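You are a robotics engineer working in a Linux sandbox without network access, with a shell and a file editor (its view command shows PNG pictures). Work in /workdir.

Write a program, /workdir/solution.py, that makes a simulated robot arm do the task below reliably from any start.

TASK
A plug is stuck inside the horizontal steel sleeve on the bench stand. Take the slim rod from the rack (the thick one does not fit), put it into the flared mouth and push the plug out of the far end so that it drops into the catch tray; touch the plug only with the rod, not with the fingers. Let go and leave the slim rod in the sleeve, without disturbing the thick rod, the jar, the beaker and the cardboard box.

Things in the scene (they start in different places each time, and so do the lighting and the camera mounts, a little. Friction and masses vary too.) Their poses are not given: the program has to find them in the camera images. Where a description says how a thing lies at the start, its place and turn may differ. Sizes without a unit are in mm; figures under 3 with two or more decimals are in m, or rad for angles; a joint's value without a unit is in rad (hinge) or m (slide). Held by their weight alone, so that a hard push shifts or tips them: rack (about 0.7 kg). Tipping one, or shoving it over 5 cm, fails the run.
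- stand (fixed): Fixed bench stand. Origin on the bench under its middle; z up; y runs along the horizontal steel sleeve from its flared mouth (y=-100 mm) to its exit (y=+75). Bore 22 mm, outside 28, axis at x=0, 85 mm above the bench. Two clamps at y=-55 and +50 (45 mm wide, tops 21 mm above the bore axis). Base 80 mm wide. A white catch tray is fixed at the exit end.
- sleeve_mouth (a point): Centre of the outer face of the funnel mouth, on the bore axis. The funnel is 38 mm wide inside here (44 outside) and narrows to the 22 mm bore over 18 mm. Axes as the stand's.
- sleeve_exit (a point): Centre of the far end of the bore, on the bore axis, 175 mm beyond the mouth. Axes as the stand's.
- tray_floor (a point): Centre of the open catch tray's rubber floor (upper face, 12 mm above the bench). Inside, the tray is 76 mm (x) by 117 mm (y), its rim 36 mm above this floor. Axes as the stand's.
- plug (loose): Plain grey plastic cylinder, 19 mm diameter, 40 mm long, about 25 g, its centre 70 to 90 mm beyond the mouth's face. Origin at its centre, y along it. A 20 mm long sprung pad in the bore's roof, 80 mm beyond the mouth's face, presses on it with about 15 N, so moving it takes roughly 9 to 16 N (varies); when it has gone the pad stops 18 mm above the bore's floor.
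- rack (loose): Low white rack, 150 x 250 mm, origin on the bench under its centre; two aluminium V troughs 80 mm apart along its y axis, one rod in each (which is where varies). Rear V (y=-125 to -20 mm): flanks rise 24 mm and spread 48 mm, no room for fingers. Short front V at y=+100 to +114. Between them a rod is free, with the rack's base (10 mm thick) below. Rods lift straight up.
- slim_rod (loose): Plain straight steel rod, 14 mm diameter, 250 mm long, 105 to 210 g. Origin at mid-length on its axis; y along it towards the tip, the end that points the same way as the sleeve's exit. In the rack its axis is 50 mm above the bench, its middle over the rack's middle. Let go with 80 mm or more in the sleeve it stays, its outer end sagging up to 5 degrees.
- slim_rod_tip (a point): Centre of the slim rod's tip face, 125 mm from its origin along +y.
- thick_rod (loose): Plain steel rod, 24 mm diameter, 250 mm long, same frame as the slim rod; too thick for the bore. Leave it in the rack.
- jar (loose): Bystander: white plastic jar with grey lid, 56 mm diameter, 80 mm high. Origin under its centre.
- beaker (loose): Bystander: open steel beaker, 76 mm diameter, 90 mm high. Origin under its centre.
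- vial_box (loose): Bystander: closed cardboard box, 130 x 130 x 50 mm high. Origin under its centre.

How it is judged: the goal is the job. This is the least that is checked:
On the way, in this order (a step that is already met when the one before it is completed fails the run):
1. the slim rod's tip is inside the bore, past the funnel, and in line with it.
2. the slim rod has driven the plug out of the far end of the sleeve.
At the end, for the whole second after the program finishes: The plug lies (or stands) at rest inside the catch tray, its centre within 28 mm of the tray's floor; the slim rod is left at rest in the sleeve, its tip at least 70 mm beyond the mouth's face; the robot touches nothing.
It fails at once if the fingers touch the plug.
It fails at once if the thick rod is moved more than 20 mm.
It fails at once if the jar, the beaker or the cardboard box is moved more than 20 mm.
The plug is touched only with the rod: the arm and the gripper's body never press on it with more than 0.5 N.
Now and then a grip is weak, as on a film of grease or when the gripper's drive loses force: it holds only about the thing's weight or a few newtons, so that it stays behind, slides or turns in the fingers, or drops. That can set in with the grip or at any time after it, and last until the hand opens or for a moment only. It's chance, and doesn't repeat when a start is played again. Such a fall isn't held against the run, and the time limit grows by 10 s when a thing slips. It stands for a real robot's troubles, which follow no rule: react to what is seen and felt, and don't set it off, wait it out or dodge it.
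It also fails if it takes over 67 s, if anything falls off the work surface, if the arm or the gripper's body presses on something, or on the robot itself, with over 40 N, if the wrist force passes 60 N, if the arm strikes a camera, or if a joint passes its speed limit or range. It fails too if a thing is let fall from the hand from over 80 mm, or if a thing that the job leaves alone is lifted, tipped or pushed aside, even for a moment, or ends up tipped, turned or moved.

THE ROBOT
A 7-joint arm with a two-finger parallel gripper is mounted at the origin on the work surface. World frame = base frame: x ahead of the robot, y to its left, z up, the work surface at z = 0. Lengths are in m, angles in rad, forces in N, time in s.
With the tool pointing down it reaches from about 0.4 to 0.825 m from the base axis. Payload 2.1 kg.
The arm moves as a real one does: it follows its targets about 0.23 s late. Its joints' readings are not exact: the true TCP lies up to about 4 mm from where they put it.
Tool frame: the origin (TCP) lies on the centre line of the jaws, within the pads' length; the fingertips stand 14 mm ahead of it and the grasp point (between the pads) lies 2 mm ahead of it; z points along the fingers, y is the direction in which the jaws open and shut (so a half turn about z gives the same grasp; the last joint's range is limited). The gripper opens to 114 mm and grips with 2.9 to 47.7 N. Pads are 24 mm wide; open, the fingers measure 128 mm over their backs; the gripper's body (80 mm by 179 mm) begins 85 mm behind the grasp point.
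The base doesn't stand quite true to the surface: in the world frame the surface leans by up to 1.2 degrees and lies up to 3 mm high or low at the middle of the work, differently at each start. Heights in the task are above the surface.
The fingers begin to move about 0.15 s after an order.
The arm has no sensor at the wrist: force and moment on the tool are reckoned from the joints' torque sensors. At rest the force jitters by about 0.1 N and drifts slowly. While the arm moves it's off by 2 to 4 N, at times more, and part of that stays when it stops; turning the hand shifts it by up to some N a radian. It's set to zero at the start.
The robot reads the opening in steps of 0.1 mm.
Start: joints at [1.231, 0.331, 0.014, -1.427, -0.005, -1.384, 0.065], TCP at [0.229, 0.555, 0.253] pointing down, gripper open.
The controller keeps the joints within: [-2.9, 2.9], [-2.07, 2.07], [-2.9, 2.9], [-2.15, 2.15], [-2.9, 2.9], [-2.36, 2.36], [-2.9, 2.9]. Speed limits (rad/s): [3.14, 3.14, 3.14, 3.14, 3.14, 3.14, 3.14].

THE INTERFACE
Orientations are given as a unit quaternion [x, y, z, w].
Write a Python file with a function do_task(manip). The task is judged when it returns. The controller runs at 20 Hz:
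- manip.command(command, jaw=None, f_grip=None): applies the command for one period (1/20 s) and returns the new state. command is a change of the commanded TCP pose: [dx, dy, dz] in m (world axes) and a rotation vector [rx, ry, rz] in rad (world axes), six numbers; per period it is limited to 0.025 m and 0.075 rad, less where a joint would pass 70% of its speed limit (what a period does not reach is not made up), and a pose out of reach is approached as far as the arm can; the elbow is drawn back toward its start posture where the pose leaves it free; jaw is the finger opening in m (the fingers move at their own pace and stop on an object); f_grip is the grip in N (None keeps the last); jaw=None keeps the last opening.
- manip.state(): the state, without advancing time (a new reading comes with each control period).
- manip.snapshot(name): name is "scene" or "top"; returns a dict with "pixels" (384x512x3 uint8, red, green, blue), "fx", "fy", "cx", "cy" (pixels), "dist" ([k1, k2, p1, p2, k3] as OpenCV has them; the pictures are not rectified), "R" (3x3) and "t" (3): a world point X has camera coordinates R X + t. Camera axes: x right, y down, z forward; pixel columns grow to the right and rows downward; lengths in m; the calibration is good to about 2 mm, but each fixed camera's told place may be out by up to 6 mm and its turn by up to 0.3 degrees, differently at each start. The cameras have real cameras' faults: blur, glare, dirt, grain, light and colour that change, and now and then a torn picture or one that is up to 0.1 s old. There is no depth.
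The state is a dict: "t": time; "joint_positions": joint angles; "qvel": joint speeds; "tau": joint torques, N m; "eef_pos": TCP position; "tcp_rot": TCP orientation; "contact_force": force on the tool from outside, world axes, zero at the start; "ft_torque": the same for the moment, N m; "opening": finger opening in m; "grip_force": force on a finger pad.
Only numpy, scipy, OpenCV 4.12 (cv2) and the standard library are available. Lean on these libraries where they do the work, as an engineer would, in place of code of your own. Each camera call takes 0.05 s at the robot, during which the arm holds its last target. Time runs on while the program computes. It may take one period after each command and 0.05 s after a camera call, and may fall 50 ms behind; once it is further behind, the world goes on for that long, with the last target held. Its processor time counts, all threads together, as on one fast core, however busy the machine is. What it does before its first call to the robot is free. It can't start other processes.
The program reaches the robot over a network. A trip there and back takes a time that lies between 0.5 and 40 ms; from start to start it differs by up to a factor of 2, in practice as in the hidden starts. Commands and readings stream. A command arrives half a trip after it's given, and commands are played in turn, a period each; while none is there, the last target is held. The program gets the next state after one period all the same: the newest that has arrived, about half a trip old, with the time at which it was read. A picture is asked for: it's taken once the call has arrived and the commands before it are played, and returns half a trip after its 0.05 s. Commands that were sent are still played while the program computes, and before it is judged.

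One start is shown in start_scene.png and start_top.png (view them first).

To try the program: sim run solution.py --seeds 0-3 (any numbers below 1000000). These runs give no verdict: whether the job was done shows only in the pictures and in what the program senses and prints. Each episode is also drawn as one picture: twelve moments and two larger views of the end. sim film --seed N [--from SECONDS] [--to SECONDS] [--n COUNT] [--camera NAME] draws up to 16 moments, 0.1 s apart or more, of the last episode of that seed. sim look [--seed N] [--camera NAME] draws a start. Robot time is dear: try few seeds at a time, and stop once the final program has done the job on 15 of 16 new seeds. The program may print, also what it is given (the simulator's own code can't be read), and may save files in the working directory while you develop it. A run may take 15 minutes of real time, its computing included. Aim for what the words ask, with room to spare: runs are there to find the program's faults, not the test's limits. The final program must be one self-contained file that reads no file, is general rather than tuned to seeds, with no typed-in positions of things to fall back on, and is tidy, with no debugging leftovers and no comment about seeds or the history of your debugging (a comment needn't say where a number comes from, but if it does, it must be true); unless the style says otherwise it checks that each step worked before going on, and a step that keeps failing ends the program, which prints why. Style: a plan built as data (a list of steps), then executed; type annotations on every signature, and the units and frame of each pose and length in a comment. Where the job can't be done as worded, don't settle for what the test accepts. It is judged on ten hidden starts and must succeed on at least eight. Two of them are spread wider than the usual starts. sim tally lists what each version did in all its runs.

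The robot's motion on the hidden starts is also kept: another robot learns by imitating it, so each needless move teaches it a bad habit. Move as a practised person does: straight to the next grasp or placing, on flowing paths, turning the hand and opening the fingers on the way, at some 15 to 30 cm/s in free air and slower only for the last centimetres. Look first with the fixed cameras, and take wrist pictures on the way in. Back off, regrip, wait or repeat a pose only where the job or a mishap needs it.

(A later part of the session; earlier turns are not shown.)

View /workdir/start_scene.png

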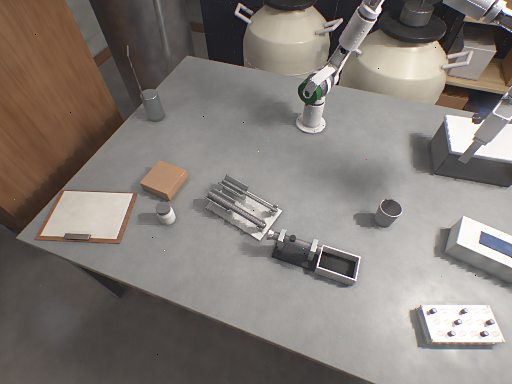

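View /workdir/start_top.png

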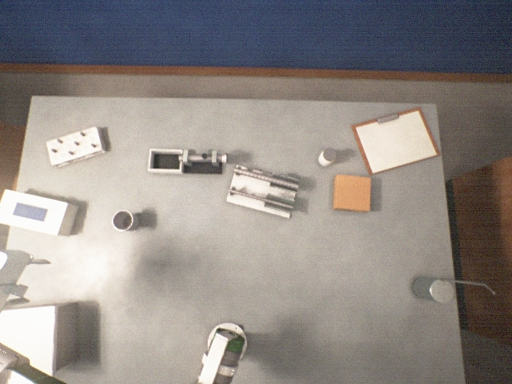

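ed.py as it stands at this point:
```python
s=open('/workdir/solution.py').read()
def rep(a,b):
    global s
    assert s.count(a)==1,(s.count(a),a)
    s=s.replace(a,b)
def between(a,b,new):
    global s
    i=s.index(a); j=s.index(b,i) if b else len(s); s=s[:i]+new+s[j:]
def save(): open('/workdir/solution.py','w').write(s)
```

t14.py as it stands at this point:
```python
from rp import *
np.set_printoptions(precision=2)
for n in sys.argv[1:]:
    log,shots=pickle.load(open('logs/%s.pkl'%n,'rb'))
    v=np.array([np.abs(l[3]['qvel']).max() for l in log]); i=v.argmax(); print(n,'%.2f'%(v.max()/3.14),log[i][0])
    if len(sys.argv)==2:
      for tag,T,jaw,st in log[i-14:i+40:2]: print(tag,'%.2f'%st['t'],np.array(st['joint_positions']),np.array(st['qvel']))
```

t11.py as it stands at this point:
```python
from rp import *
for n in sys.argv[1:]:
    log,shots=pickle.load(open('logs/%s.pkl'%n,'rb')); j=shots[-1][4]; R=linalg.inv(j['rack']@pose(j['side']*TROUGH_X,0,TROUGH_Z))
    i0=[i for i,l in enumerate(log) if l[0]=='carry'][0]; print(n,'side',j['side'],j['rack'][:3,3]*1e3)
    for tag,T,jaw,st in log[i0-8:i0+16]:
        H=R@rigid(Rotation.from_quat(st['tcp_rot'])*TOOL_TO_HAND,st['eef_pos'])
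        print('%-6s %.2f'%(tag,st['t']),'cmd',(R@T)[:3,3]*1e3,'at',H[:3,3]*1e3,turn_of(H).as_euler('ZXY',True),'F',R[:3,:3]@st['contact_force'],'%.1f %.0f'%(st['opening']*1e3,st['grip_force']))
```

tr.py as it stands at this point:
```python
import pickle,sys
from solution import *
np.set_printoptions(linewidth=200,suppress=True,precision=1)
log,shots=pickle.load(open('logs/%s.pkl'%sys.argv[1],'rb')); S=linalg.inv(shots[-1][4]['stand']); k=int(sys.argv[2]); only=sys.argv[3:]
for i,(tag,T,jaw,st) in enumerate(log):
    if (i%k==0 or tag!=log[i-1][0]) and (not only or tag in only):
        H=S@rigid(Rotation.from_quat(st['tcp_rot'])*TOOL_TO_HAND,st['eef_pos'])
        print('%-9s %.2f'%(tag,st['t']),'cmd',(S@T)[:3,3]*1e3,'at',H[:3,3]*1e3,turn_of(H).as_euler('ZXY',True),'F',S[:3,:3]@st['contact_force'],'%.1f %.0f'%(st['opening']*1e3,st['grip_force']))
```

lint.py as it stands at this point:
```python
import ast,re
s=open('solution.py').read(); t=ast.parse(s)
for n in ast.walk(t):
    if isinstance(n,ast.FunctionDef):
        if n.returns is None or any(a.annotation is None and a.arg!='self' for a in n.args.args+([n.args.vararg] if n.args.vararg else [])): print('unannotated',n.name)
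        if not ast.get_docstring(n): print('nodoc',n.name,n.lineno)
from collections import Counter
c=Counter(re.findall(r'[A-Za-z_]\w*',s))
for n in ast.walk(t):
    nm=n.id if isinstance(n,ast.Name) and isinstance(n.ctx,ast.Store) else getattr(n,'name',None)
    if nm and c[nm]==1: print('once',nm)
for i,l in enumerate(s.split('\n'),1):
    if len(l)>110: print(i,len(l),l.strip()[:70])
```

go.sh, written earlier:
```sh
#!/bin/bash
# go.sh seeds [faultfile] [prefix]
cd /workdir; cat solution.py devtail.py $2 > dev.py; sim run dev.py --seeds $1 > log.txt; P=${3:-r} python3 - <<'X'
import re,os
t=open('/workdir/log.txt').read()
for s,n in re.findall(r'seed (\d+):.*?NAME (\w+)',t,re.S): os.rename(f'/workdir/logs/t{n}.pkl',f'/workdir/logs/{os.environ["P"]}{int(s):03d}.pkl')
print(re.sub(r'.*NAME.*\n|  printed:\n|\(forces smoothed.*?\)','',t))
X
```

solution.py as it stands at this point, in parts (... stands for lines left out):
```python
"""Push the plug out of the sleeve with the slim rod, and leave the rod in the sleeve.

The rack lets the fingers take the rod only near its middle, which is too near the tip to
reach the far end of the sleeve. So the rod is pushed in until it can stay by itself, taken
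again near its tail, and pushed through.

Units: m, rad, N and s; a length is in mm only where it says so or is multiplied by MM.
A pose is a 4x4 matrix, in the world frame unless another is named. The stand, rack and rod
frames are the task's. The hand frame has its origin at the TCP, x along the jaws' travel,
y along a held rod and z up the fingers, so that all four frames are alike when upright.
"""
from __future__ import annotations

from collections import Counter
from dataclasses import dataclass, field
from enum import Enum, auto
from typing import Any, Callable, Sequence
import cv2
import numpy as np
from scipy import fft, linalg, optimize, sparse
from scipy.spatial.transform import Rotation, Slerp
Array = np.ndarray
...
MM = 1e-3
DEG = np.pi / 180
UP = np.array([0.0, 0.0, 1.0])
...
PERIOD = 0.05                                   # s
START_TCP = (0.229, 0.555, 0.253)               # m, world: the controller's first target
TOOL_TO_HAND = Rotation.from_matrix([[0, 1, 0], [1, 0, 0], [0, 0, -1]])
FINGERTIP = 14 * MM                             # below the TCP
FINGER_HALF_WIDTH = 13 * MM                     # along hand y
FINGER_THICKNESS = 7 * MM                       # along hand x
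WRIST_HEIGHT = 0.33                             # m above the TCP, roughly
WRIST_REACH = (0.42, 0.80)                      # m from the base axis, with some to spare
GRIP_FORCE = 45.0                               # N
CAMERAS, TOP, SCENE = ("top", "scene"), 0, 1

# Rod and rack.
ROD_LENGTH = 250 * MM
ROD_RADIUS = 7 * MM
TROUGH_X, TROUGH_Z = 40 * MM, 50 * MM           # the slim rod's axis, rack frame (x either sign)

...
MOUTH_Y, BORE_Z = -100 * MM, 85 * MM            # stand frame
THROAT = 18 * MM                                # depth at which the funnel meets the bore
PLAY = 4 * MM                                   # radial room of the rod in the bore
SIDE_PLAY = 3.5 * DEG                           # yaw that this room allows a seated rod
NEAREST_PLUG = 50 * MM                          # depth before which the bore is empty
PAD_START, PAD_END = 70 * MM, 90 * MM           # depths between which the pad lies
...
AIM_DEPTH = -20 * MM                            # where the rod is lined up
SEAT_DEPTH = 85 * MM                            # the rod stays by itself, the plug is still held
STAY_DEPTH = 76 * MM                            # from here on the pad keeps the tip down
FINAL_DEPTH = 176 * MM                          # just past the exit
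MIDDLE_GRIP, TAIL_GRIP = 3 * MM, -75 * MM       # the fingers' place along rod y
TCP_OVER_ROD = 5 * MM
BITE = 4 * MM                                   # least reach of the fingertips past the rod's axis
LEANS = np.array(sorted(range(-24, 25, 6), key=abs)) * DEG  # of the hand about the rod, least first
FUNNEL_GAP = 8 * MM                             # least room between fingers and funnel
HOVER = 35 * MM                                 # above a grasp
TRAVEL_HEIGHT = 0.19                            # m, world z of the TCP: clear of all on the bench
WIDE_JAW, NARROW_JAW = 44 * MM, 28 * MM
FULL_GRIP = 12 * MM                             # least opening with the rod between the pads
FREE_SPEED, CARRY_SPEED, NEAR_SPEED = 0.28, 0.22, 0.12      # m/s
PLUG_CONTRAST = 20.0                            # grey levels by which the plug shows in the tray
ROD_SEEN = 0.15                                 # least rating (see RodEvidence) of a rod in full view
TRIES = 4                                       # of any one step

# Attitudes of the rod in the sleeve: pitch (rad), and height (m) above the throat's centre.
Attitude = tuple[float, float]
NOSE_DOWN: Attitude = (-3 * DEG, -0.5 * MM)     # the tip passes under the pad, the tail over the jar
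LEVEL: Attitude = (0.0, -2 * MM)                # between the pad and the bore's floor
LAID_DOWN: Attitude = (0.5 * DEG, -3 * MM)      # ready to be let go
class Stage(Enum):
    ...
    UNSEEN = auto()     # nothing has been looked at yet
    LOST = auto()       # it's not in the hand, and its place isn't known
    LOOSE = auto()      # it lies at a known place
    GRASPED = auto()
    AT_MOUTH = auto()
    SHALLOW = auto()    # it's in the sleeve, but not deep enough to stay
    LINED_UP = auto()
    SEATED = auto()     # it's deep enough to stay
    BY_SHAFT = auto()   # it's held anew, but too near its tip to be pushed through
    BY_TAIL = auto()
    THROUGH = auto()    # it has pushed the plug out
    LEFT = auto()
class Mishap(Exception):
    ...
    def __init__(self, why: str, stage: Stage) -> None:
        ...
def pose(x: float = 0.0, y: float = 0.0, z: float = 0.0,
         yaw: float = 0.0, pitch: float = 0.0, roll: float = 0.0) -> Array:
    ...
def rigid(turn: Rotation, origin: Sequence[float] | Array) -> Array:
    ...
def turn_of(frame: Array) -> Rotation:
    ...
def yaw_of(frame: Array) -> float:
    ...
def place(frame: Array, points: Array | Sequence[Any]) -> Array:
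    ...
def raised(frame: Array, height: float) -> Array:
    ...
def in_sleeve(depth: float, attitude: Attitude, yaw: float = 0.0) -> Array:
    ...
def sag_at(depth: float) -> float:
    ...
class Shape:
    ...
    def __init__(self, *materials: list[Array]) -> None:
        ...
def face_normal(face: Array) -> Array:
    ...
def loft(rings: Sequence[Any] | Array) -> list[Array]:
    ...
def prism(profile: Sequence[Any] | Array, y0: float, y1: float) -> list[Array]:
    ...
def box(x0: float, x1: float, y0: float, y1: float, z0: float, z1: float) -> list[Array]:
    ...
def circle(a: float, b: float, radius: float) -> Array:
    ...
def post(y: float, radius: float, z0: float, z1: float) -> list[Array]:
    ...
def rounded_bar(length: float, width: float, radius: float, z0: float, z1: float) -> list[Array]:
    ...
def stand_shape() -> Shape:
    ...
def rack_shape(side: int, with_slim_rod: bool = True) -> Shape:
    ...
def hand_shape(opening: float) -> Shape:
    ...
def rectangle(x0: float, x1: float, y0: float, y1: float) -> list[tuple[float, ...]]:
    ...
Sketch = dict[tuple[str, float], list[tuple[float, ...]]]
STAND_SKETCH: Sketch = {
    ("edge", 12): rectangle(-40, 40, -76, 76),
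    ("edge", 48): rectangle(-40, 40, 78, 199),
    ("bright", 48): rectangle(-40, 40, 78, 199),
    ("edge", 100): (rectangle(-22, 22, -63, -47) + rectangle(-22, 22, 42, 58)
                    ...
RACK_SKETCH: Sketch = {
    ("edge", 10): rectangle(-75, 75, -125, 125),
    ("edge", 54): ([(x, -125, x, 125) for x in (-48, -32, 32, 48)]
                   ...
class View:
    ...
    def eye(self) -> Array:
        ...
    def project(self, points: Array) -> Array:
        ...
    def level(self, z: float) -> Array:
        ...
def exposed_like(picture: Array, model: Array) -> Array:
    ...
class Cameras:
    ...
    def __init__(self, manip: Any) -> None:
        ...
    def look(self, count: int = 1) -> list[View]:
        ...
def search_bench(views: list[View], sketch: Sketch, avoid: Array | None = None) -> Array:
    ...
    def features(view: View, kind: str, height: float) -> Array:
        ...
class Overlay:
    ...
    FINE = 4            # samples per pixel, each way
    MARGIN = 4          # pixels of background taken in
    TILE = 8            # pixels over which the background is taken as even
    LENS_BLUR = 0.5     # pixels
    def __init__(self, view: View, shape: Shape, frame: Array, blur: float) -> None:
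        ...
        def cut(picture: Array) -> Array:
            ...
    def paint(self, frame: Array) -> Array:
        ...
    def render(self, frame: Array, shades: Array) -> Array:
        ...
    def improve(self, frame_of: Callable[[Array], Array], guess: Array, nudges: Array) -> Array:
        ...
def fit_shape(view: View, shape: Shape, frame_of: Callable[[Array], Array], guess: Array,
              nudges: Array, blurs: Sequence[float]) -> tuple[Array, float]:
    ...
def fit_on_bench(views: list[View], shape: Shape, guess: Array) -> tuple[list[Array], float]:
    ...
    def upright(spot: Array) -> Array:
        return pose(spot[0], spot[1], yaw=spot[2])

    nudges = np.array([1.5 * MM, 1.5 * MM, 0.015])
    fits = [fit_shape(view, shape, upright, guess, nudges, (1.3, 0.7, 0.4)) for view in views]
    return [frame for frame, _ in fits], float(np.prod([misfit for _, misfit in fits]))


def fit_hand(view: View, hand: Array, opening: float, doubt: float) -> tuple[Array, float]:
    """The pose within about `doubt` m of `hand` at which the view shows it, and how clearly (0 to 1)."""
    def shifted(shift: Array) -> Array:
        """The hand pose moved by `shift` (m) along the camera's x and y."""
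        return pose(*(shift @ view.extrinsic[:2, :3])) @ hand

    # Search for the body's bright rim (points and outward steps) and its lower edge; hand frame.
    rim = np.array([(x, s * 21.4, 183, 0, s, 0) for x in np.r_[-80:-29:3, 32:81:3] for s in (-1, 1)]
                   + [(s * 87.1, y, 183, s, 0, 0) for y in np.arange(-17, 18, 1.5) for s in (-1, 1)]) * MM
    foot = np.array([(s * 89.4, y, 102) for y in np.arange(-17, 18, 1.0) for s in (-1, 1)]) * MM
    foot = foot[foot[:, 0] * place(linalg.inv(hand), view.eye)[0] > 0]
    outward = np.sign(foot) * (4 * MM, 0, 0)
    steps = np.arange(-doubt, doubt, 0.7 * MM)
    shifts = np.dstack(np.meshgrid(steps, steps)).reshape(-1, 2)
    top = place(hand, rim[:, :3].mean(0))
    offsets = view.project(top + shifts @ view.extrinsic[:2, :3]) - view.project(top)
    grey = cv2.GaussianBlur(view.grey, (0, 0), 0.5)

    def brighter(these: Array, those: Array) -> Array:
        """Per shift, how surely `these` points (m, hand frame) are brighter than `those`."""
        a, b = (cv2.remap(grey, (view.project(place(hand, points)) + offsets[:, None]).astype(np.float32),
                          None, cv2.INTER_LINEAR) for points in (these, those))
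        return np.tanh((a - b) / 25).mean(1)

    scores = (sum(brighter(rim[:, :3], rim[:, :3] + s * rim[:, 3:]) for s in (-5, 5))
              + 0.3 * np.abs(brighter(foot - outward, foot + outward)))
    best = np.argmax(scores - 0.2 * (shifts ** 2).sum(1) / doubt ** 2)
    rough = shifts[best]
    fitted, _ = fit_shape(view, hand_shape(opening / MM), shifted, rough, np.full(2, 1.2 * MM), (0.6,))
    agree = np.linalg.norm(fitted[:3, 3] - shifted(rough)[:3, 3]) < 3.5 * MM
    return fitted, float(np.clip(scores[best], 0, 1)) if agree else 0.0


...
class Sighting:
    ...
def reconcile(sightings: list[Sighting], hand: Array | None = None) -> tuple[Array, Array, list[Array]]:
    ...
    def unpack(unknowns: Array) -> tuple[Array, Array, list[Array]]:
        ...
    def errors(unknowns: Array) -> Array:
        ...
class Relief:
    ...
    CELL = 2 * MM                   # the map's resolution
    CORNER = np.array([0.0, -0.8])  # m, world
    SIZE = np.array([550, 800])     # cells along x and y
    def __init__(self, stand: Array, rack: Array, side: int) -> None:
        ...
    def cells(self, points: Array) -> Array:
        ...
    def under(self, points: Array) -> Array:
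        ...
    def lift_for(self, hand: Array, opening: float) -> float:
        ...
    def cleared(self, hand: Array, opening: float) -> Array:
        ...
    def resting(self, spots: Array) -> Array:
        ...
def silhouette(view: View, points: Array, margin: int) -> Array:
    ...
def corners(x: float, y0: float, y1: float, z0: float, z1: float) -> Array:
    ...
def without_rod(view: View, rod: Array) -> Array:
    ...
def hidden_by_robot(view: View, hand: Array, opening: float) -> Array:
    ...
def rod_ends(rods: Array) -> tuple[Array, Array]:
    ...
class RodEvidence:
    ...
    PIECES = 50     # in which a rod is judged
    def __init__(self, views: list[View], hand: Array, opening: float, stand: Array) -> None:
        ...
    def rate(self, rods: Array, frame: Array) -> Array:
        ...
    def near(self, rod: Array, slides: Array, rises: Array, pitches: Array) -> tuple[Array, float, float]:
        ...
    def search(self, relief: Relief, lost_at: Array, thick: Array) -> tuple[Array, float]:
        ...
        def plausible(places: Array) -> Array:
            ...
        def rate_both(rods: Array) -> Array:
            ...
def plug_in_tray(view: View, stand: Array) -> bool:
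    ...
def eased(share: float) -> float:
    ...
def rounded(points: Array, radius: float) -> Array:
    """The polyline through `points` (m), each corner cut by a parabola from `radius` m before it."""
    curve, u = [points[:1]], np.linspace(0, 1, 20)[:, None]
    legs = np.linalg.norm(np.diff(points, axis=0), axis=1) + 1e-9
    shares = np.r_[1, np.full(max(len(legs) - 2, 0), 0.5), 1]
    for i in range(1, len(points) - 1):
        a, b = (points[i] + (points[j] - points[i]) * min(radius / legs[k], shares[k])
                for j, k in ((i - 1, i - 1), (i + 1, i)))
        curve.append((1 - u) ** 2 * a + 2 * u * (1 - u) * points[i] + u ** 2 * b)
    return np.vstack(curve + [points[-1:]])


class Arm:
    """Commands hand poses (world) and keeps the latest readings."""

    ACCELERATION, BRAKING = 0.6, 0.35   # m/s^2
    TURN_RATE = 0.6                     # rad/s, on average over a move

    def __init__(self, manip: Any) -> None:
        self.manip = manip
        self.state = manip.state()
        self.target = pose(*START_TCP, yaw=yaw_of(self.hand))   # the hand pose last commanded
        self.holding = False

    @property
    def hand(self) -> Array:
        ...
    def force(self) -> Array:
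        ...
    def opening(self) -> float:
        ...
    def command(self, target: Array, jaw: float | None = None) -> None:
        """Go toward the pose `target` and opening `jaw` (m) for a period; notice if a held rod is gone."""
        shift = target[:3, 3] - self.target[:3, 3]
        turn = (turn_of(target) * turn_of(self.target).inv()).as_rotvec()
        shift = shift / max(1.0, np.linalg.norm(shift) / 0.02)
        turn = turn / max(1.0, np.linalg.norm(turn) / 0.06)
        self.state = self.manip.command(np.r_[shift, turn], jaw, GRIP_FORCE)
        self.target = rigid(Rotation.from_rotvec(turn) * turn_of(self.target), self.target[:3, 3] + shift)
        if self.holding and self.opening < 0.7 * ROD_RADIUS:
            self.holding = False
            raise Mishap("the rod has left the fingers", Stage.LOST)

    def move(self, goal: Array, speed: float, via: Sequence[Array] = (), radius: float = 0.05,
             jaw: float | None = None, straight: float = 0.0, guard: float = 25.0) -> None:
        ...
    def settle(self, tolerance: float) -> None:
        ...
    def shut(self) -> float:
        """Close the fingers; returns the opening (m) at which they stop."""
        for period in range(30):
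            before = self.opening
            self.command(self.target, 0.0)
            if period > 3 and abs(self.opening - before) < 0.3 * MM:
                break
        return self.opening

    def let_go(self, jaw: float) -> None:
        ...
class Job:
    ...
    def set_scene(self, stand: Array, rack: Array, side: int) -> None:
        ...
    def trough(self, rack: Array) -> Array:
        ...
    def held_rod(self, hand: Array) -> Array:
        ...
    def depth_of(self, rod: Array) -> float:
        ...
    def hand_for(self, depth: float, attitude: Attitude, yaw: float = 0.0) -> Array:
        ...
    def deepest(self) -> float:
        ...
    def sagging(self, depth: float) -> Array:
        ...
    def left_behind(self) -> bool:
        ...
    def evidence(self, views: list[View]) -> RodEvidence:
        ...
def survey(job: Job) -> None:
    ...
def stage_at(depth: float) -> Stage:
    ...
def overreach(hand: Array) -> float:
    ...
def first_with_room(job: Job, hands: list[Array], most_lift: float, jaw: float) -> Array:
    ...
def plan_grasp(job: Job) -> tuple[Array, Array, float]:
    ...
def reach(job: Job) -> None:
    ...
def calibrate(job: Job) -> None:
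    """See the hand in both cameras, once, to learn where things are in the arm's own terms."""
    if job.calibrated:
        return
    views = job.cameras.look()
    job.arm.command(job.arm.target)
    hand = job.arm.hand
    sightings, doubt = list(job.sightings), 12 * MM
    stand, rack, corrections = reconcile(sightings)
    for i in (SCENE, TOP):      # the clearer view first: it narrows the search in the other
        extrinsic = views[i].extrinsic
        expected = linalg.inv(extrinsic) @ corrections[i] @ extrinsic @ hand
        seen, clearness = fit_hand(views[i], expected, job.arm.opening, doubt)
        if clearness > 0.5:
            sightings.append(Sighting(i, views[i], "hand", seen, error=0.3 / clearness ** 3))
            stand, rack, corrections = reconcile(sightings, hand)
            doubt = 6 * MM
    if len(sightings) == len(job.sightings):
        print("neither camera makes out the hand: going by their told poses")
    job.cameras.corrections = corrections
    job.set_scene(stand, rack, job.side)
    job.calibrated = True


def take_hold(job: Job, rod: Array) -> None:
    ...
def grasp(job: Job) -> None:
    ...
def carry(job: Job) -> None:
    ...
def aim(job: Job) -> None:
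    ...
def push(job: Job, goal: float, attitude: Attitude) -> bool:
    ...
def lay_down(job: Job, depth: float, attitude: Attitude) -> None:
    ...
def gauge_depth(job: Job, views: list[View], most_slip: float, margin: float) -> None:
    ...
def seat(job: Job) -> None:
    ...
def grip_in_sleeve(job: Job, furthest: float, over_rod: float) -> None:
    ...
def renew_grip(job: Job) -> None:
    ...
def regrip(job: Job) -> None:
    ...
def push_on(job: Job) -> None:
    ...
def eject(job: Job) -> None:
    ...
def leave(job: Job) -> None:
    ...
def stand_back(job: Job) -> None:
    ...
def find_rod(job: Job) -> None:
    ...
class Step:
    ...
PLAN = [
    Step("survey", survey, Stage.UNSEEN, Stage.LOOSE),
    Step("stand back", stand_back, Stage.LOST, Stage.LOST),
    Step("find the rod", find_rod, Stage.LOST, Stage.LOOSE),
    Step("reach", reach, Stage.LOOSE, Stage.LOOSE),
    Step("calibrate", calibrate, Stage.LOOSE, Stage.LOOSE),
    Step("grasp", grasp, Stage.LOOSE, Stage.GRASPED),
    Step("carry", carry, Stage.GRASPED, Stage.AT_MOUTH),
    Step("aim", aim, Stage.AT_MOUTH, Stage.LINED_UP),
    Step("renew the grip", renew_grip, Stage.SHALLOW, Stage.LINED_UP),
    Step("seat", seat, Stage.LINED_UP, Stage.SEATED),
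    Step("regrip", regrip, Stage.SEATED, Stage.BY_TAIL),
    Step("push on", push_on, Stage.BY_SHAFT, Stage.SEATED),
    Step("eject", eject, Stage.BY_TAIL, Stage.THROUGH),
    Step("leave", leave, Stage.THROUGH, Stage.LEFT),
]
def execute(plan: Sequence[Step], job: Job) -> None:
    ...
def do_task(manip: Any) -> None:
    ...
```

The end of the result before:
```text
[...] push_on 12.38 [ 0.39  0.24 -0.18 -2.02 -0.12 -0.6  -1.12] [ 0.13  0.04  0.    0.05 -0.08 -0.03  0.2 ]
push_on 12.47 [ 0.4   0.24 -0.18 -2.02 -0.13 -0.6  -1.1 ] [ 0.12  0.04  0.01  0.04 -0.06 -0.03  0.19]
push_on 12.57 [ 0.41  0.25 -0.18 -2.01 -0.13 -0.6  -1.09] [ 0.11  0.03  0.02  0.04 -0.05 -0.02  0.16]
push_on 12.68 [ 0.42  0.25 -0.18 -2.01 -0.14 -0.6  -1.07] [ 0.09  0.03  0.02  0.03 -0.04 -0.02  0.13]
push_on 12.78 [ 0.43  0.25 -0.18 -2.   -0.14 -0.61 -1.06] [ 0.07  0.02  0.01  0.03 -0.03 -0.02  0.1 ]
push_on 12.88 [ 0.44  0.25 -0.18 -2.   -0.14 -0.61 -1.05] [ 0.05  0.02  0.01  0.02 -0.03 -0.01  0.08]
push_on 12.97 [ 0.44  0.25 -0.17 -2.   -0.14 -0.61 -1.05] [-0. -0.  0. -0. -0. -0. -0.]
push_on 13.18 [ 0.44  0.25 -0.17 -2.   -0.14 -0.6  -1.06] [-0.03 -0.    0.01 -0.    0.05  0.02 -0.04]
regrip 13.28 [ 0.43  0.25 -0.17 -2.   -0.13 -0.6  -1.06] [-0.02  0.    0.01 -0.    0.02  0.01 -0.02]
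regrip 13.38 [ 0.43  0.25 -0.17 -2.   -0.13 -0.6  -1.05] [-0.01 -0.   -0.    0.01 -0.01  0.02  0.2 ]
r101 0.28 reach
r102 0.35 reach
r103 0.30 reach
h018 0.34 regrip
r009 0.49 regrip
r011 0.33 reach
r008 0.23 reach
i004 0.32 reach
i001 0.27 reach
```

```bash
cd /workdir && export OMP_NUM_THREADS=1 OPENBLAS_NUM_THREADS=1; cat > e.py <<'X'
from ed import *
rep('''GRIP_FORCE = 45.0                               # N
''','''FIRST_GRIP, GRIP_FORCE = 6.0, 45.0              # N; shut at full force, the fingers jerk the wrist
''')
rep('''    TURN_RATE = 0.6                     # rad/s, on average over a move
''','''    TURN_RATE = 0.6                     # rad/s, on average over a move
    GRIP_GROWTH = 1.7                   # factor per period
''')
rep('''        self.holding = False

    @property
    def hand''','''        self.grip = GRIP_FORCE
        self.holding = False

    @property
    def hand''')
rep('''jaw, GRIP_FORCE)
''','''jaw, self.grip)
        self.grip = min(self.grip * self.GRIP_GROWTH, GRIP_FORCE)
''')
rep('''        """Close the fingers; returns the opening (m) at which they stop."""
        for period in range(30):
            before = self.opening
''','''        """Close the fingers gently; returns the opening (m) at which they stop."""
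        for period in range(30):
            before, self.grip = self.opening, FIRST_GRIP
''')
rep("FULL_GRIP = 12 * MM                             #","FULL_GRIP = 12.5 * MM                           #")
save()
X
python3 e.py; ./go.sh 100,9; sim tally | tail -2; python3 t14.py r100 r009; python3 t11.py r009; python3 tr.py r100 1 regrip push_on| cut -c1-140 | sed -n 18,40p
```

```text
seed 100: ran (17.26 s, 0.68 s of it while the program computed)
  peaks : {'wrist_N': 6.05, 'joint_speed': 0.3}
    done
seed 9: ran (16.68 s, 1.02 s of it while the program computed)
  peaks : {'wrist_N': 7.49, 'joint_speed': 0.22}
    done
seed 9 drawn, picture: /workdir/pics/film_68_9.png
seed 100 drawn, picture: /workdir/pics/film_68_100.png
2 run

version 27, dev.py: 2 runs, on seeds 9,100; peak wrist force 8 N, highest fall 30 mm, largest shift of a thing to be left alone 4 mm
The program as it stands hasn't run.
r100 0.30 regrip
r009 0.22 reach
r009 side 1 [505.2  -7.9  -0.9]
grasp  5.72 cmd [-0.  3.  5.] at [-0.6  2.6  5.8] [-0.1 -0.   0. ] F [ 0.4 -0.2 -1.1] 44.0 0
grasp  5.78 cmd [-0.  3.  5.] at [-0.5  2.6  5.4] [-0.1 -0.   0. ] F [ 0.4  0.  -0.9] 41.1 0
grasp  5.83 cmd [-0.  3.  5.] at [-0.5  2.6  5. ] [-0.1 -0.   0. ] F [ 0.2 -0.5 -1.3] 35.6 0
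grasp  5.88 cmd [-0.  3.  5.] at [-0.5  2.6  4.7] [-0.1 -0.   0. ] F [-0.5 -0.5 -1.4] 29.3 0
grasp  5.92 cmd [-0.  3.  5.] at [-0.8  2.6  4.3] [-0.1 -0.   0.1] F [ 0.1 -0.3 -0.4] 22.8 2
grasp  5.97 cmd [-0.  3.  5.] at [-2.9  2.6  3.3] [-0.1 -0.1  0.4] F [-5.5  0.1 -1.4] 16.1 1
grasp  6.03 cmd [-0.  3.  5.] at [-2.3  3.4  3.1] [ 0.  -0.1  0.3] F [-1.7  0.5 -0.8] 13.8 6
grasp  6.08 cmd [-0.  3.  5.] at [-2.4  4.   2.8] [ 0.1 -0.1  0.3] F [-2.7  0.  -0.6] 13.8 6
carry  6.12 cmd [-0.  3.  5.] at [-2.4  4.1  2.8] [ 0.1 -0.1  0.3] F [-3.3  0.3  0.9] 13.6 10
carry  6.17 cmd [-0.   3.   5.8] at [-2.2  4.   2.8] [ 0.  -0.1  0.3] F [-3.4  0.2 -0.3] 13.5 17
carry  6.22 cmd [-0.  3.  8.] at [-1.8  3.9  2.9] [-0.  -0.   0.2] F [-1.8  0.4 -1.9] 13.4 29
carry  6.28 cmd [-0.   3.  11.7] at [-1.1  3.6  3.6] [-0.  -0.   0.1] F [-1.1 -0.8 -3.1] 13.1 45
carry  6.33 cmd [-0.   3.  16.9] at [-0.1  3.   4.9] [-0.1 -0.  -0.1] F [-0.4 -1.3 -3.8] 13.1 45
carry  6.38 cmd [-0.1  3.  23.6] at [0.5 2.5 6.9] [-0.2  0.  -0.2] F [-0.2 -0.6 -4.3] 13.1 45
carry  6.42 cmd [-0.1  3.  31.7] at [-0.7  1.4 10.3] [-0.2 -0.  -0. ] F [ 0.2 -0.4 -3.8] 13.1 45
carry  6.47 cmd [-0.1  3.  41.4] at [-2.3  0.  15.3] [-0.3 -0.1  0.3] F [ 0.4 -0.4 -3.8] 13.1 45
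carry  6.53 cmd [ 0.7  2.7 52.2] at [-2.8 -0.3 21.7] [-0.4 -0.1  0.4] F [-0.1 -1.1 -4. ] 13.1 45
carry  6.58 cmd [ 3.1  1.7 62.8] at [-1.6  0.5 29.6] [-0.4 -0.1  0.3] F [-0.7  0.8 -3.9] 13.1 45
carry  6.62 cmd [ 7.7 -0.2 72.5] at [-0.6  1.  38.5] [-0.3 -0.1  0.2] F [-0.5  0.3 -2.8] 13.1 45
carry  6.67 cmd [14.7 -3.  80.4] at [ 0.9  1.4 47.6] [-0.1 -0.1  0.2] F [-0.6 -0.2 -3.5] 13.1 45
carry  6.72 cmd [23.5 -6.6 85.7] at [ 3.8  1.7 56.5] [ 0.  -0.   0.2] F [-1.4  0.2 -3.3] 13.1 45
carry  6.78 cmd [ 33.3 -10.5  88.7] at [ 8.7 -0.1 64.9] [ 0.2 -0.1  0.1] F [-2.1 -0.1 -2. ] 13.1 45
carry  6.83 cmd [ 43.4 -14.6  89.8] at [14.8 -2.6 72.5] [ 0.5 -0.1  0. ] F [-0.9 -0.  -3.5] 13.1 45
carry  6.88 cmd [ 53.5 -18.7  89.9] at [22.4 -5.5 79.3] [ 0.9 -0.1 -0.1] F [-0.8 -0.7 -2.1] 13.1 45
regrip    10.65 cmd [  -9.2 -191.6   82.6] at [  -7.1 -175.1   83.3] [ -3.7   2.9 -10.8] F [-0.9  0.1  0.9] 28.0 0
regrip    10.70 cmd [  -9.6 -193.5   82.2] at [  -7.7 -180.3   83.1] [ -3.9   3.3 -12.3] F [1.3 1.1 1.1] 28.0 0
regrip    10.75 cmd [  -9.8 -194.7   81.9] at [  -8.4 -185.1   82.7] [ -4.2   3.6 -13.7] F [-0.5  0.1  0.4] 28.0 0
regrip    10.80 cmd [  -9.9 -195.1   81.8] at [  -9.1 -188.8   82.4] [ -4.3   3.9 -14.8] F [-0.9  0.6  0.3] 28.0 0
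regrip    10.85 cmd [  -9.9 -195.1   81.8] at [  -9.7 -191.1   82.1] [ -4.3   4.1 -15.8] F [-1.3  1.7  1.2] 28.0 0
regrip    10.90 cmd [  -9.9 -195.1   81.8] at [ -10.1 -192.7   81.9] [ -4.3   4.2 -16.5] F [-1.9  1.9  0.8] 28.0 0
regrip    10.95 cmd [  -9.9 -195.1   81.8] at [ -10.2 -193.8   81.8] [ -4.2   4.3 -17. ] F [-1.6  1.7  1.1] 28.0 0
regrip    11.00 cmd [  -9.9 -195.1   81.8] at [ -10.1 -194.4   81.8] [ -4.1   4.4 -17.3] F [-1.4  1.9  1.6] 25.0 0
regrip    11.05 cmd [  -9.9 -195.1   81.8] at [ -10.2 -194.9   81.7] [ -4.    4.4 -17.5] F [-1.2  2.2  2.2] 19.7 0
regrip    11.10 cmd [  -9.9 -195.1   81.8] at [ -10.  -195.1   81.8] [ -3.7   4.3 -17.7] F [-1.   2.   1.3] 14.0 6
regrip    11.15 cmd [  -9.9 -195.1   81.8] at [ -10.1 -195.1   81.6] [ -3.4   4.2 -17.8] F [-0.5  2.2  1.5] 13.9 6
push_on   11.20 cmd [  -9.9 -195.1   81.8] at [ -10.2 -195.1   81.6] [ -3.4   4.2 -17.9] F [-0.3  2.4  1.9] 13.8 10
push_on   11.25 cmd [  -9.9 -193.6   81.9] at [ -10.2 -195.2   81.5] [ -3.4   4.2 -17.9] F [-0.4  1.7  1.5] 13.6 17
push_on   11.30 cmd [  -9.4 -190.6   82.6] at [ -10.3 -195.2   81.5] [ -3.5   4.2 -17.9] F [-0.5  1.7  1.5] 13.4 29
push_on   11.35 cmd [  -8.3 -187.1   84.2] at [ -10.4 -195.    81.6] [ -3.5   4.1 -17.9] F [-0.4  1.   0.7] 13.1 45
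push_on   11.40 cmd [  -6.9 -183.7   86.4] at [ -10.5 -194.7   81.9] [ -3.5   3.9 -18. ] F [0.7 0.4 0.5] 13.1 45
push_on   11.45 cmd [  -5.4 -180.3   88.6] at [ -11.3 -193.8   82.4] [ -3.8   3.7 -17.8] F [ 0.1  0.6 -0.4] 13.1 45
push_on   11.50 cmd [  -4.1 -176.8   90.6] at [ -10.6 -191.5   83.7] [ -3.4   3.2 -17.9] F [0.7 0.1 0. ] 13.1 45
push_on   11.55 cmd [  -3.2 -173.4   91.9] at [  -9.5 -187.3   85.2] [ -2.7   2.6 -17.9] F [-0.1 -0.1 -0.9] 13.1 45
push_on   11.60 cmd [  -3.  -169.9   92.2] at [  -8.4 -181.3   86.8] [ -2.    2.1 -17.9] F [ 0.8  0.6 -1.2] 13.1 45
push_on   11.65 cmd [  -3.  -166.4   92.2] at [  -7.8 -175.7   88.2] [ -1.3   1.6 -17.9] F [-1.4  2.2 -1.1] 13.1 45
push_on   11.70 cmd [  -3.  -162.9   92.2] at [  -7.  -172.7   89.2] [ -0.9   1.1 -17.9] F [-0.4  0.6 -1.2] 13.1 45
push_on   11.75 cmd [  -3.  -159.4   92.2] at [  -6.4 -169.9   89.9] [ -0.5   0.7 -17.9] F [ 0.6  0.7 -1.5] 13.1 45
```

```bash
cd /workdir && export OMP_NUM_THREADS=1 OPENBLAS_NUM_THREADS=1; cat > e.py <<'X'
from ed import *
rep('''doubt: float) -> tuple[Array, float]:
    """The pose within about `doubt` m of `hand` at which the view shows it, and how clearly (0 to 1)."""
''','''doubt: float) -> Array | None:
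    """The pose within about `doubt` m of `hand` at which the view shows it, if it shows it well."""
''')
rep("    return fitted, float(np.clip(scores[best], 0, 1)) if agree else 0.0\n","    return fitted if agree and scores[best] > 0.5 else None\n")
rep('''        seen, clearness = fit_hand(views[i], expected, job.arm.opening, doubt)
        if clearness > 0.5:
            sightings.append(Sighting(i, views[i], "hand", seen, error=0.3 / clearness ** 3))
''','''        seen = fit_hand(views[i], expected, job.arm.opening, doubt)
        if seen is not None:
            sightings.append(Sighting(i, views[i], "hand", seen, error=0.3))
''')
rep('''reach the far end of the sleeve. So the rod is pushed in until it can stay by itself, taken
again near its tail, and pushed through.
''','''reach the far end of the sleeve. So the rod is pushed in until it can stay by itself, taken
again near its tail, and pushed through; where the rack is in the fingers' way there, the
tail is first brought nearer with one more stroke.
''')
save()
X
python3 e.py; python3 lint.py | grep -v nodoc; sed -n '/^class Arm/,$p' solution.py | sed -n 1,420p
```

```text
once do_task
once annotations
once numpy
class Arm:
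    """Commands hand poses (world) and keeps the latest readings."""

    ACCELERATION, BRAKING = 0.6, 0.35   # m/s^2
    TURN_RATE = 0.6                     # rad/s, on average over a move
    GRIP_GROWTH = 1.7                   # factor per period

    def __init__(self, manip: Any) -> None:
        self.manip = manip
        self.state = manip.state()
        self.target = pose(*START_TCP, yaw=yaw_of(self.hand))   # the hand pose last commanded
        self.grip = GRIP_FORCE
        self.holding = False

    @property
    def hand(self) -> Array:
        """Pose of the hand by the joints' readings."""
        return rigid(Rotation.from_quat(self.state["tcp_rot"]) * TOOL_TO_HAND, self.state["eef_pos"])

    @property
    def force(self) -> Array:
        """Force on the hand (N, world)."""
        return np.asarray(self.state["contact_force"])

    @property
    def opening(self) -> float:
        """Gap (m) between the fingers."""
        return float(self.state["opening"])

    def command(self, target: Array, jaw: float | None = None) -> None:
        """Go toward the pose `target` and opening `jaw` (m) for a period; notice if a held rod is gone."""
        shift = target[:3, 3] - self.target[:3, 3]
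        turn = (turn_of(target) * turn_of(self.target).inv()).as_rotvec()
        shift = shift / max(1.0, np.linalg.norm(shift) / 0.02)
        turn = turn / max(1.0, np.linalg.norm(turn) / 0.06)
        self.state = self.manip.command(np.r_[shift, turn], jaw, self.grip)
        self.grip = min(self.grip * self.GRIP_GROWTH, GRIP_FORCE)
        self.target = rigid(Rotation.from_rotvec(turn) * turn_of(self.target), self.target[:3, 3] + shift)
        if self.holding and self.opening < 0.7 * ROD_RADIUS:
            self.holding = False
            raise Mishap("the rod has left the fingers", Stage.LOST)

    def move(self, goal: Array, speed: float, via: Sequence[Array] = (), radius: float = 0.05,
             jaw: float | None = None, straight: float = 0.0, guard: float = 25.0) -> None:
        """Flow to the pose `goal` at up to `speed` (m/s), setting the fingers to `jaw` (m).

        The path passes the world points `via` (m), with corners rounded from `radius` (m) before
        them, and the hand turns only after the first `straight` m. It stops where it is if the
        force on the hand changes by more than `guard` (N).
        """
        curve = rounded(np.array([self.target[:3, 3], *via, goal[:3, 3]]), radius)
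        arc = np.r_[0, np.cumsum(np.linalg.norm(np.diff(curve, axis=0), axis=1) + 1e-9)]
        run = np.linspace(0, arc[-1], 400)
        speeds = np.minimum(speed, np.sqrt(2 * np.minimum(self.ACCELERATION * run, self.BRAKING * run[::-1])))
        times = np.r_[0, np.cumsum(2 * np.diff(run) / (speeds[1:] + speeds[:-1]))]
        turns = Slerp([0, 1], Rotation.concatenate([turn_of(self.target), turn_of(goal)]))
        angle = (turns(1) * turns(0).inv()).magnitude()
        turn_from = np.interp(min(straight, 0.7 * arc[-1]), run, times) / times[-1]
        count = int(np.ceil(max(times[-1], angle / self.TURN_RATE / (1 - turn_from)) / PERIOD))
        idle = self.force
        for share in np.arange(1, count + 1) / count:
            done = np.interp(share * times[-1], times, run)
            point = [np.interp(done, arc, coordinate) for coordinate in curve.T]
            self.command(rigid(turns(eased((share - turn_from) / (1 - turn_from))), point), jaw)
            if np.linalg.norm(self.force - idle) > guard:
                self.command(self.hand)
                return

    def settle(self, tolerance: float) -> None:
        """Let the lagging arm come within `tolerance` (m) of its target, or as near as it gets."""
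        for _ in range(12):
            if np.linalg.norm(self.hand[:3, 3] - self.target[:3, 3]) < tolerance:
                return
            self.command(self.target)

    def shut(self) -> float:
        """Close the fingers gently; returns the opening (m) at which they stop."""
        for period in range(30):
            before, self.grip = self.opening, FIRST_GRIP
            self.command(self.target, 0.0)
            if period > 3 and abs(self.opening - before) < 0.3 * MM:
                break
        return self.opening

    def let_go(self, jaw: float) -> None:
        """Start opening to `jaw` (m), and return once the fingers are off the rod."""
        self.holding = False
        for _ in range(20):
            self.command(self.target, jaw)
            if self.opening > 2 * ROD_RADIUS + 2 * MM:
                return


# ---------------------------------------------------------------------------------------------
# The steps


@dataclass
class Job:
    """The robot, and what is known of the scene."""

    arm: Arm
    cameras: Cameras
    stage: Stage = Stage.UNSEEN
    failures: Counter[str] = field(default_factory=Counter)
    sightings: list[Sighting] = field(default_factory=list)
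    calibrated: bool = False
    stand: Array = field(init=False)    # pose
    rack: Array = field(init=False)     # pose
    side: int = field(init=False)       # sign of the slim rod's x in the rack frame
    relief: Relief = field(init=False)
    rod: Array | None = None            # pose where it fell; None while it's taken to be in its trough
    hold: Array = field(init=False)     # pose of the hand in the rod frame
    depth: float = 0.0                  # m, of the rod's tip at the end of the last push
    lost_at: Array = field(init=False)  # m, world (x, y) of the hand when it last missed the rod

    def set_scene(self, stand: Array, rack: Array, side: int) -> None:
        """Adopt poses for stand and rack and the slim rod's side, with all that follows from them."""
        self.stand, self.rack, self.side = stand, rack, side
        self.relief = Relief(stand, rack, side)
        self.cameras.backdrops = [without_rod(s.view, self.trough(s.frame))
                                  for s in self.sightings if s.thing == "rack"]

    def trough(self, rack: Array) -> Array:
        """Pose of the slim rod in a rack at pose `rack`."""
        return rack @ pose(self.side * TROUGH_X, 0, TROUGH_Z)

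    def held_rod(self, hand: Array) -> Array:
        """Pose of the rod with the hand at `hand`, unless it has slipped."""
        return hand @ linalg.inv(self.hold)

    def depth_of(self, rod: Array) -> float:
        """Depth (m) of the tip of a rod at pose `rod`."""
        return float(place(linalg.inv(self.stand) @ rod, (0, ROD_LENGTH / 2, 0))[1] - MOUTH_Y)

    def hand_for(self, depth: float, attitude: Attitude, yaw: float = 0.0) -> Array:
        """Hand pose that puts the held rod's tip `depth` m deep (see `in_sleeve`)."""
        return self.stand @ in_sleeve(depth, attitude, yaw) @ self.hold

    def deepest(self) -> float:
        """Depth (m) that the present grip can reach."""
        return ROD_LENGTH / 2 - self.hold[1, 3] - FINGER_HALF_WIDTH - FUNNEL_GAP

    def sagging(self, depth: float) -> Array:
        """Pose of the rod let go at `depth` (m).

        Its tail may come down on the rack or the bench, and slides aside off the thick rod.
        """
        levers = np.linspace(THROAT + 20 * MM, THROAT + ROD_LENGTH - depth, 30)     # m behind the throat
        underside = np.array([[(x, -s, z) for s in levers] for x, z in circle(0, 0, ROD_RADIUS) if z < 0])
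        throat = self.stand @ pose(0, MOUTH_Y + THROAT, BORE_Z - PLAY)
        yaws = np.linspace(-1, 1, 15) * SIDE_PLAY
        level = np.array([place(throat @ pose(yaw=yaw), underside) for yaw in yaws])
        rooms = ((level[..., 2] - self.relief.under(level)) / levers).min((1, 2))
        pitches = np.clip(rooms, 0, sag_at(depth))
        best = np.argmax(pitches - 0.1 * np.abs(yaws))
        return self.stand @ in_sleeve(depth, (pitches[best], -PLAY), yaws[best])

    def left_behind(self) -> bool:
        """Whether the only mishap so far is a loss of the rod right over its trough."""
        apart = np.linalg.norm(self.lost_at - self.trough(self.rack)[:2, 3])
        return bool(apart < 25 * MM) and self.failures.total() == 1

    def evidence(self, views: list[View]) -> RodEvidence:
        """What `views`, taken just now, show of the rod."""
        return RodEvidence(views, self.arm.hand, self.arm.opening, self.stand)


def survey(job: Job) -> None:
    """Find rack and stand, and which trough the slim rod is in."""
    views = job.cameras.look(3)
    rough_rack = search_bench(views, RACK_SKETCH)
    rough_stand = search_bench(views, STAND_SKETCH, avoid=rough_rack[:2])
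    racks = {side: fit_on_bench(views, rack_shape(side), rough_rack) for side in (-1, 1)}
    side = min(racks, key=lambda s: racks[s][1])
    found = {"stand": fit_on_bench(views, stand_shape(), rough_stand)[0], "rack": racks[side][0]}
    for thing, (a, b) in found.items():
        if np.linalg.norm(a[:3, 3] - b[:3, 3]) > 30 * MM or abs(yaw_of(a) - yaw_of(b)) > 6 * DEG:
            raise Mishap(f"the cameras disagree about the {thing}", Stage.UNSEEN)
    job.sightings = [Sighting(i, views[i], thing, frame)
                     for thing, frames in found.items() for i, frame in enumerate(frames)]
    stand, rack, _ = reconcile(job.sightings)
    job.set_scene(stand, rack, side)


def stage_at(depth: float) -> Stage:
    """The stage of a rod that is `depth` m deep, with the plug not yet out."""
    return Stage.SHALLOW if depth < STAY_DEPTH else Stage.SEATED


def overreach(hand: Array) -> float:
    """How far (m) the wrist is beyond its reach with the hand at `hand`; negative if it's too near."""
    distance = np.linalg.norm(place(hand, WRIST_HEIGHT * UP)[:2])
    return float(distance - np.clip(distance, *WRIST_REACH))


def first_with_room(job: Job, hands: list[Array], most_lift: float, jaw: float) -> Array:
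    """The first of the hand poses whose fingers, `jaw` m apart, are clear if drawn back `most_lift` m.

    Failing that it's the one that needs least. It is returned drawn back as far as it needs.
    """
    lifts = np.array([job.relief.lift_for(hand, jaw) for hand in hands])
    best = np.argmin(np.maximum(lifts, most_lift))
    return hands[best] @ pose(z=lifts[best])


def plan_grasp(job: Job) -> tuple[Array, Array, float]:
    """Pose of the loose rod, pose of the hand that takes it, and the opening (m) to come with."""
    rod = job.trough(job.rack) if job.rod is None else job.rod
    # The rod is round, so the hand may lean about it to keep the wrist within reach.
    outward = float(rod[:2, 0] @ rod[:2, 3] / np.linalg.norm(rod[:2, 3]))
    rod = rod @ pose(roll=-outward * overreach(rod) / WRIST_HEIGHT)
    if job.rod is None:
        return rod, rod @ pose(0, MIDDLE_GRIP, TCP_OVER_ROD), WIDE_JAW
    places = MIDDLE_GRIP + np.array(sorted(range(-80, 41, 5), key=abs)) * MM
    jaws = (WIDE_JAW, NARROW_JAW)
    options = [rod @ pose(0, y, TCP_OVER_ROD) for y in places]
    hands = [first_with_room(job, options, FINGERTIP - TCP_OVER_ROD - BITE, jaw) for jaw in jaws]
    heights = [place(linalg.inv(rod), hand[:3, 3])[2] for hand in hands]
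    choice = int(heights[1] < heights[0] - 2 * MM)
    if heights[choice] > FINGERTIP + 4 * MM:
        raise Mishap("the rod lies where the fingers have no room", Stage.LOST)
    half_turn = np.pi if yaw_of(rod) > 65 * DEG else 0.0    # spares the last joint's range
    return rod, hands[choice] @ pose(yaw=half_turn), jaws[choice]


def reach(job: Job) -> None:
    """Sweep over the bench to just above the rod, setting the fingers on the way."""
    _, hand, jaw = plan_grasp(job)
    goal = raised(hand, HOVER)
    height = np.clip(job.arm.target[2, 3], goal[2, 3], TRAVEL_HEIGHT)
    job.arm.move(goal, FREE_SPEED, [np.r_[goal[:2, 3], height]], radius=0.14, jaw=jaw)
    job.arm.settle(3 * MM)
    if np.linalg.norm(job.arm.hand[:3, 3] - goal[:3, 3]) > 10 * MM:
        job.arm.target = job.arm.hand   # the controller stops its own target at the edge of reach
        raise Mishap("the arm can't get above the rod", Stage.LOST)


def calibrate(job: Job) -> None:
    """See the hand in both cameras, once, to learn where things are in the arm's own terms."""
    if job.calibrated:
        return
    views = job.cameras.look()
    job.arm.command(job.arm.target)
    hand = job.arm.hand
    sightings, doubt = list(job.sightings), 12 * MM
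    stand, rack, corrections = reconcile(sightings)
    for i in (SCENE, TOP):      # the clearer view first: it narrows the search in the other
        extrinsic = views[i].extrinsic
        expected = linalg.inv(extrinsic) @ corrections[i] @ extrinsic @ hand
        seen = fit_hand(views[i], expected, job.arm.opening, doubt)
        if seen is not None:
            sightings.append(Sighting(i, views[i], "hand", seen, error=0.3))
            stand, rack, corrections = reconcile(sightings, hand)
            doubt = 6 * MM
    if len(sightings) == len(job.sightings):
        print("neither camera makes out the hand: going by their told poses")
    job.cameras.corrections = corrections
    job.set_scene(stand, rack, job.side)
    job.calibrated = True


def take_hold(job: Job, rod: Array) -> None:
    """Shut the fingers on the rod that is at pose `rod`."""
    if job.arm.shut() < ROD_RADIUS:
        raise Mishap("the fingers closed on nothing", Stage.LOST)
    job.arm.holding = True
    job.hold = linalg.inv(rod) @ job.arm.target
    if job.arm.opening < FULL_GRIP:     # only the fingertips have it, so it lies lower than thought
        over_rod = -linalg.inv(job.hold)[2, 3]
        job.hold = job.hold @ pose(z=max(0.0, FINGERTIP - over_rod))


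def grasp(job: Job) -> None:
    """Come down on the loose rod and grip it."""
    arm = job.arm
    rod, goal, jaw = plan_grasp(job)
    arm.move(goal, NEAR_SPEED, [goal[:3, 3] + HOVER / 2 * UP], jaw=jaw, guard=9.0)
    arm.settle(6 * MM)
    take_hold(job, rod)
    if arm.opening > 3 * ROD_RADIUS:
        arm.holding = False
        arm.move(raised(arm.target, 1 * MM), NEAR_SPEED / 20, jaw=WIDE_JAW)
        arm.move(raised(arm.target, HOVER), NEAR_SPEED)
        if job.rod is None:
            job.set_scene(job.stand, job.rack, -job.side)
        raise Mishap("this is the thick rod", Stage.LOOSE if job.rod is None else Stage.LOST)


def carry(job: Job) -> None:
    """Lift the rod and bring its tip before the mouth, over the stand if that is in the way."""
    arm = job.arm
    goal = job.hand_for(AIM_DEPTH, NOSE_DOWN)
    go_over = job.rod is not None or job.depth_of(job.held_rod(arm.target)) > AIM_DEPTH + 10 * MM
    height = job.stand[2, 3] + (0.14 if go_over else 0.105)     # m, world z of the TCP
    via = [np.r_[frame[:2, 3], height] for frame in ((arm.target, goal) if go_over else (arm.target,))]
    clear_of_rack = job.stand[2, 3] + 0.09 - arm.target[2, 3]   # m, to rise before turning
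    arm.move(goal, CARRY_SPEED, via, radius=0.05 if go_over else 0.025, straight=clear_of_rack)
    arm.settle(5 * MM)
    if np.linalg.norm(arm.hand[:3, 3] - goal[:3, 3]) > 15 * MM:
        raise Mishap("the rod caught on something on the way", Stage.GRASPED)


def aim(job: Job) -> None:
    """See whether the rod has slid or turned in the fingers, and if so line it up anew."""
    arm = job.arm
    evidence = job.evidence(job.cameras.look())
    shift, rating, lead = evidence.near(job.held_rod(arm.hand), np.arange(-36, 37, 4) * MM,
                                        np.array([-4, 0, 4]) * MM, np.arange(-30, 31, 2) * DEG)
    if rating > ROD_SEEN and lead > (0.02 if job.failures else 0.06):
        print(f"the rod has slid {shift[1, 3] / MM:.0f} mm in the fingers"
              f" and turned {shift[2, 1] / DEG:.0f} degrees")
        job.hold = linalg.inv(shift) @ job.hold
        arm.move(job.hand_for(AIM_DEPTH, NOSE_DOWN), NEAR_SPEED)
        arm.settle(5 * MM)


def push(job: Job, goal: float, attitude: Attitude) -> bool:
    """Push the held rod `goal` m deep, easing it into `attitude`; True if the plug resisted unbroken.

    The arm is soft, so its target has to run ahead of it: the push goes by where the hand is.
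    """
    arm, axes = job.arm, job.stand[:3, :3]
    first = ordered = job.depth_of(job.held_rod(arm.target))
    askew = linalg.inv(job.hand_for(first, attitude)) @ arm.target
    idle, speed, give, resistances = arm.force, 0.0, np.zeros(3), [0.0]
    while (depth := job.depth_of(job.held_rod(arm.hand))) < goal - 5 * MM:
        job.depth, force = depth, (arm.force - idle) @ axes
        resistances.append(-force[1])
        if -force[1] > (7.0 if depth < NEAREST_PLUG - 12 * MM else 26.0) or ordered > goal + 80 * MM:
            seated = job.stage is not Stage.LINED_UP
            arm.move(job.hand_for(depth if seated else AIM_DEPTH, attitude), NEAR_SPEED, guard=40.0)
            raise Mishap(f"the rod is blocked by {-force[1]:.0f} N, {depth / MM:.0f} mm deep",
                         Stage.SEATED if seated else Stage.AT_MOUTH)
        speed = min(speed + arm.ACCELERATION * PERIOD, float(np.clip(2 * (goal - depth), 0.025, 0.07)))
        ordered += speed * PERIOD
        give += (force - np.clip(force, -4, 4)) * (1, 0, 1) * 0.8 * MM * PERIOD     # yield sideways
        left = 1 - eased((ordered - first) / (25 * MM))
        rest = rigid(Rotation.from_rotvec(left * turn_of(askew).as_rotvec()), left * askew[:3, 3])
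        arm.command(pose(*(axes @ give)) @ job.hand_for(ordered, attitude) @ rest)
    job.hold = linalg.inv(job.stand @ in_sleeve(ordered, attitude)) @ arm.target    # keep the give
    felt = np.array(resistances)
    return bool(felt.max() > 4.5 and felt[np.argmax(felt > 4.5):].min() > 3.0)


def lay_down(job: Job, depth: float, attitude: Attitude) -> None:
    """Take the load off the rod at once, `depth` m deep in `attitude`, and lower it onto the bore.

    If the thick rod is under its tail, it is turned to the side on which it is to come to rest.
    """
    job.arm.command(job.hand_for(depth, attitude))
    aside = yaw_of(linalg.inv(job.stand) @ job.sagging(depth))
    job.arm.move(job.relief.cleared(job.hand_for(depth, LAID_DOWN, aside), NARROW_JAW), NEAR_SPEED)


def gauge_depth(job: Job, views: list[View], most_slip: float, margin: float) -> None:
    """Note the rod's depth: by the hand, unless its tail is seen up to `most_slip` m further back."""
    job.arm.command(job.arm.target)
    rod = job.held_rod(job.arm.hand)
    slip, _, lead = job.evidence(views).near(rod, np.arange(6 * MM, -most_slip, -2 * MM),
                                             np.array([-3, 0]) * MM, np.arange(-3, 3.1, 1.5) * DEG)
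    job.depth = job.depth_of(rod)
    if lead > margin:
        print(f"the rod has slid back {-slip[1, 3] / MM:.0f} mm in the fingers")
        job.depth += slip[1, 3]
        job.hold = pose(y=-slip[1, 3]) @ job.hold


def seat(job: Job) -> None:
    """Push the rod in until it will stay by itself."""
    goal = min(SEAT_DEPTH, job.deepest())
    resisted = push(job, goal, NOSE_DOWN)
    lay_down(job, goal - 2 * MM, NOSE_DOWN)
    gauge_depth(job, job.cameras.look(), goal - NEAREST_PLUG + 6 * MM, 0.025 if resisted else 0.005)
    if job.depth < STAY_DEPTH:
        raise Mishap(f"the rod is only {job.depth / MM:.0f} mm deep", Stage.SHALLOW)


def grip_in_sleeve(job: Job, furthest: float, over_rod: float) -> None:
    """Let go, and grip the sagging rod at `furthest` (m, rod y) or as near that as there is room.

    The TCP comes `over_rod` m from the rod's axis. The hand leans away from what is in a finger's way.
    """
    arm = job.arm
    arm.let_go(NARROW_JAW)
    rod = job.sagging(job.depth)
    nearest = ROD_LENGTH / 2 - job.depth - FINGER_HALF_WIDTH - FUNNEL_GAP - 25 * MM     # worth a stroke
    leaning = [rod @ pose(roll=lean) @ pose(z=over_rod) for lean in LEANS]
    leaning = [hand for hand in leaning if abs(overreach(hand)) <= abs(overreach(leaning[0]))]
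    options = [hand @ pose(y=y) for y in np.arange(furthest, max(nearest, furthest + MM), 5 * MM)
               for hand in leaning]
    bite = BITE + 2 * MM * job.failures.total()
    goal = first_with_room(job, options, FINGERTIP - over_rod - bite, NARROW_JAW)
    if arm.target[2, 3] > job.stand[2, 3] + BORE_Z + HOVER:     # coming from a look
        via = [np.r_[goal[:2, 3], arm.target[2, 3]]]
    else:
        ends = place(linalg.inv(rod), [arm.target[:3, 3], goal[:3, 3]])[:, 1]
        via = [job.relief.cleared(rod @ pose(0, y, over_rod), NARROW_JAW)[:3, 3]
               for y in np.linspace(*ends, 4)[1:-1]]
    arm.move(goal, 0.15, via, guard=9.0)
    arm.settle(8 * MM)
    take_hold(job, rod)


def renew_grip(job: Job) -> None:
    """After a slip, take a fresh grip with which the rod can be seated."""
    arm = job.arm
    if arm.holding:     # dropped this shallow the rod would slide out, so it is lowered until it hangs
        arm.move(job.relief.cleared(job.sagging(job.depth) @ job.hold, NARROW_JAW), NEAR_SPEED / 3, guard=9.0)
        arm.settle(2 * MM)
    grip_in_sleeve(job, MIDDLE_GRIP - 10 * MM, 0.0)
    arm.move(job.hand_for(job.depth, NOSE_DOWN), NEAR_SPEED)


def regrip(job: Job) -> None:
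    """Take the seated rod by its tail, if the rack leaves the fingers room there."""
    grip_in_sleeve(job, TAIL_GRIP, TCP_OVER_ROD)
    if job.deepest() < FINAL_DEPTH - 10 * MM:
        job.stage = Stage.BY_SHAFT
```

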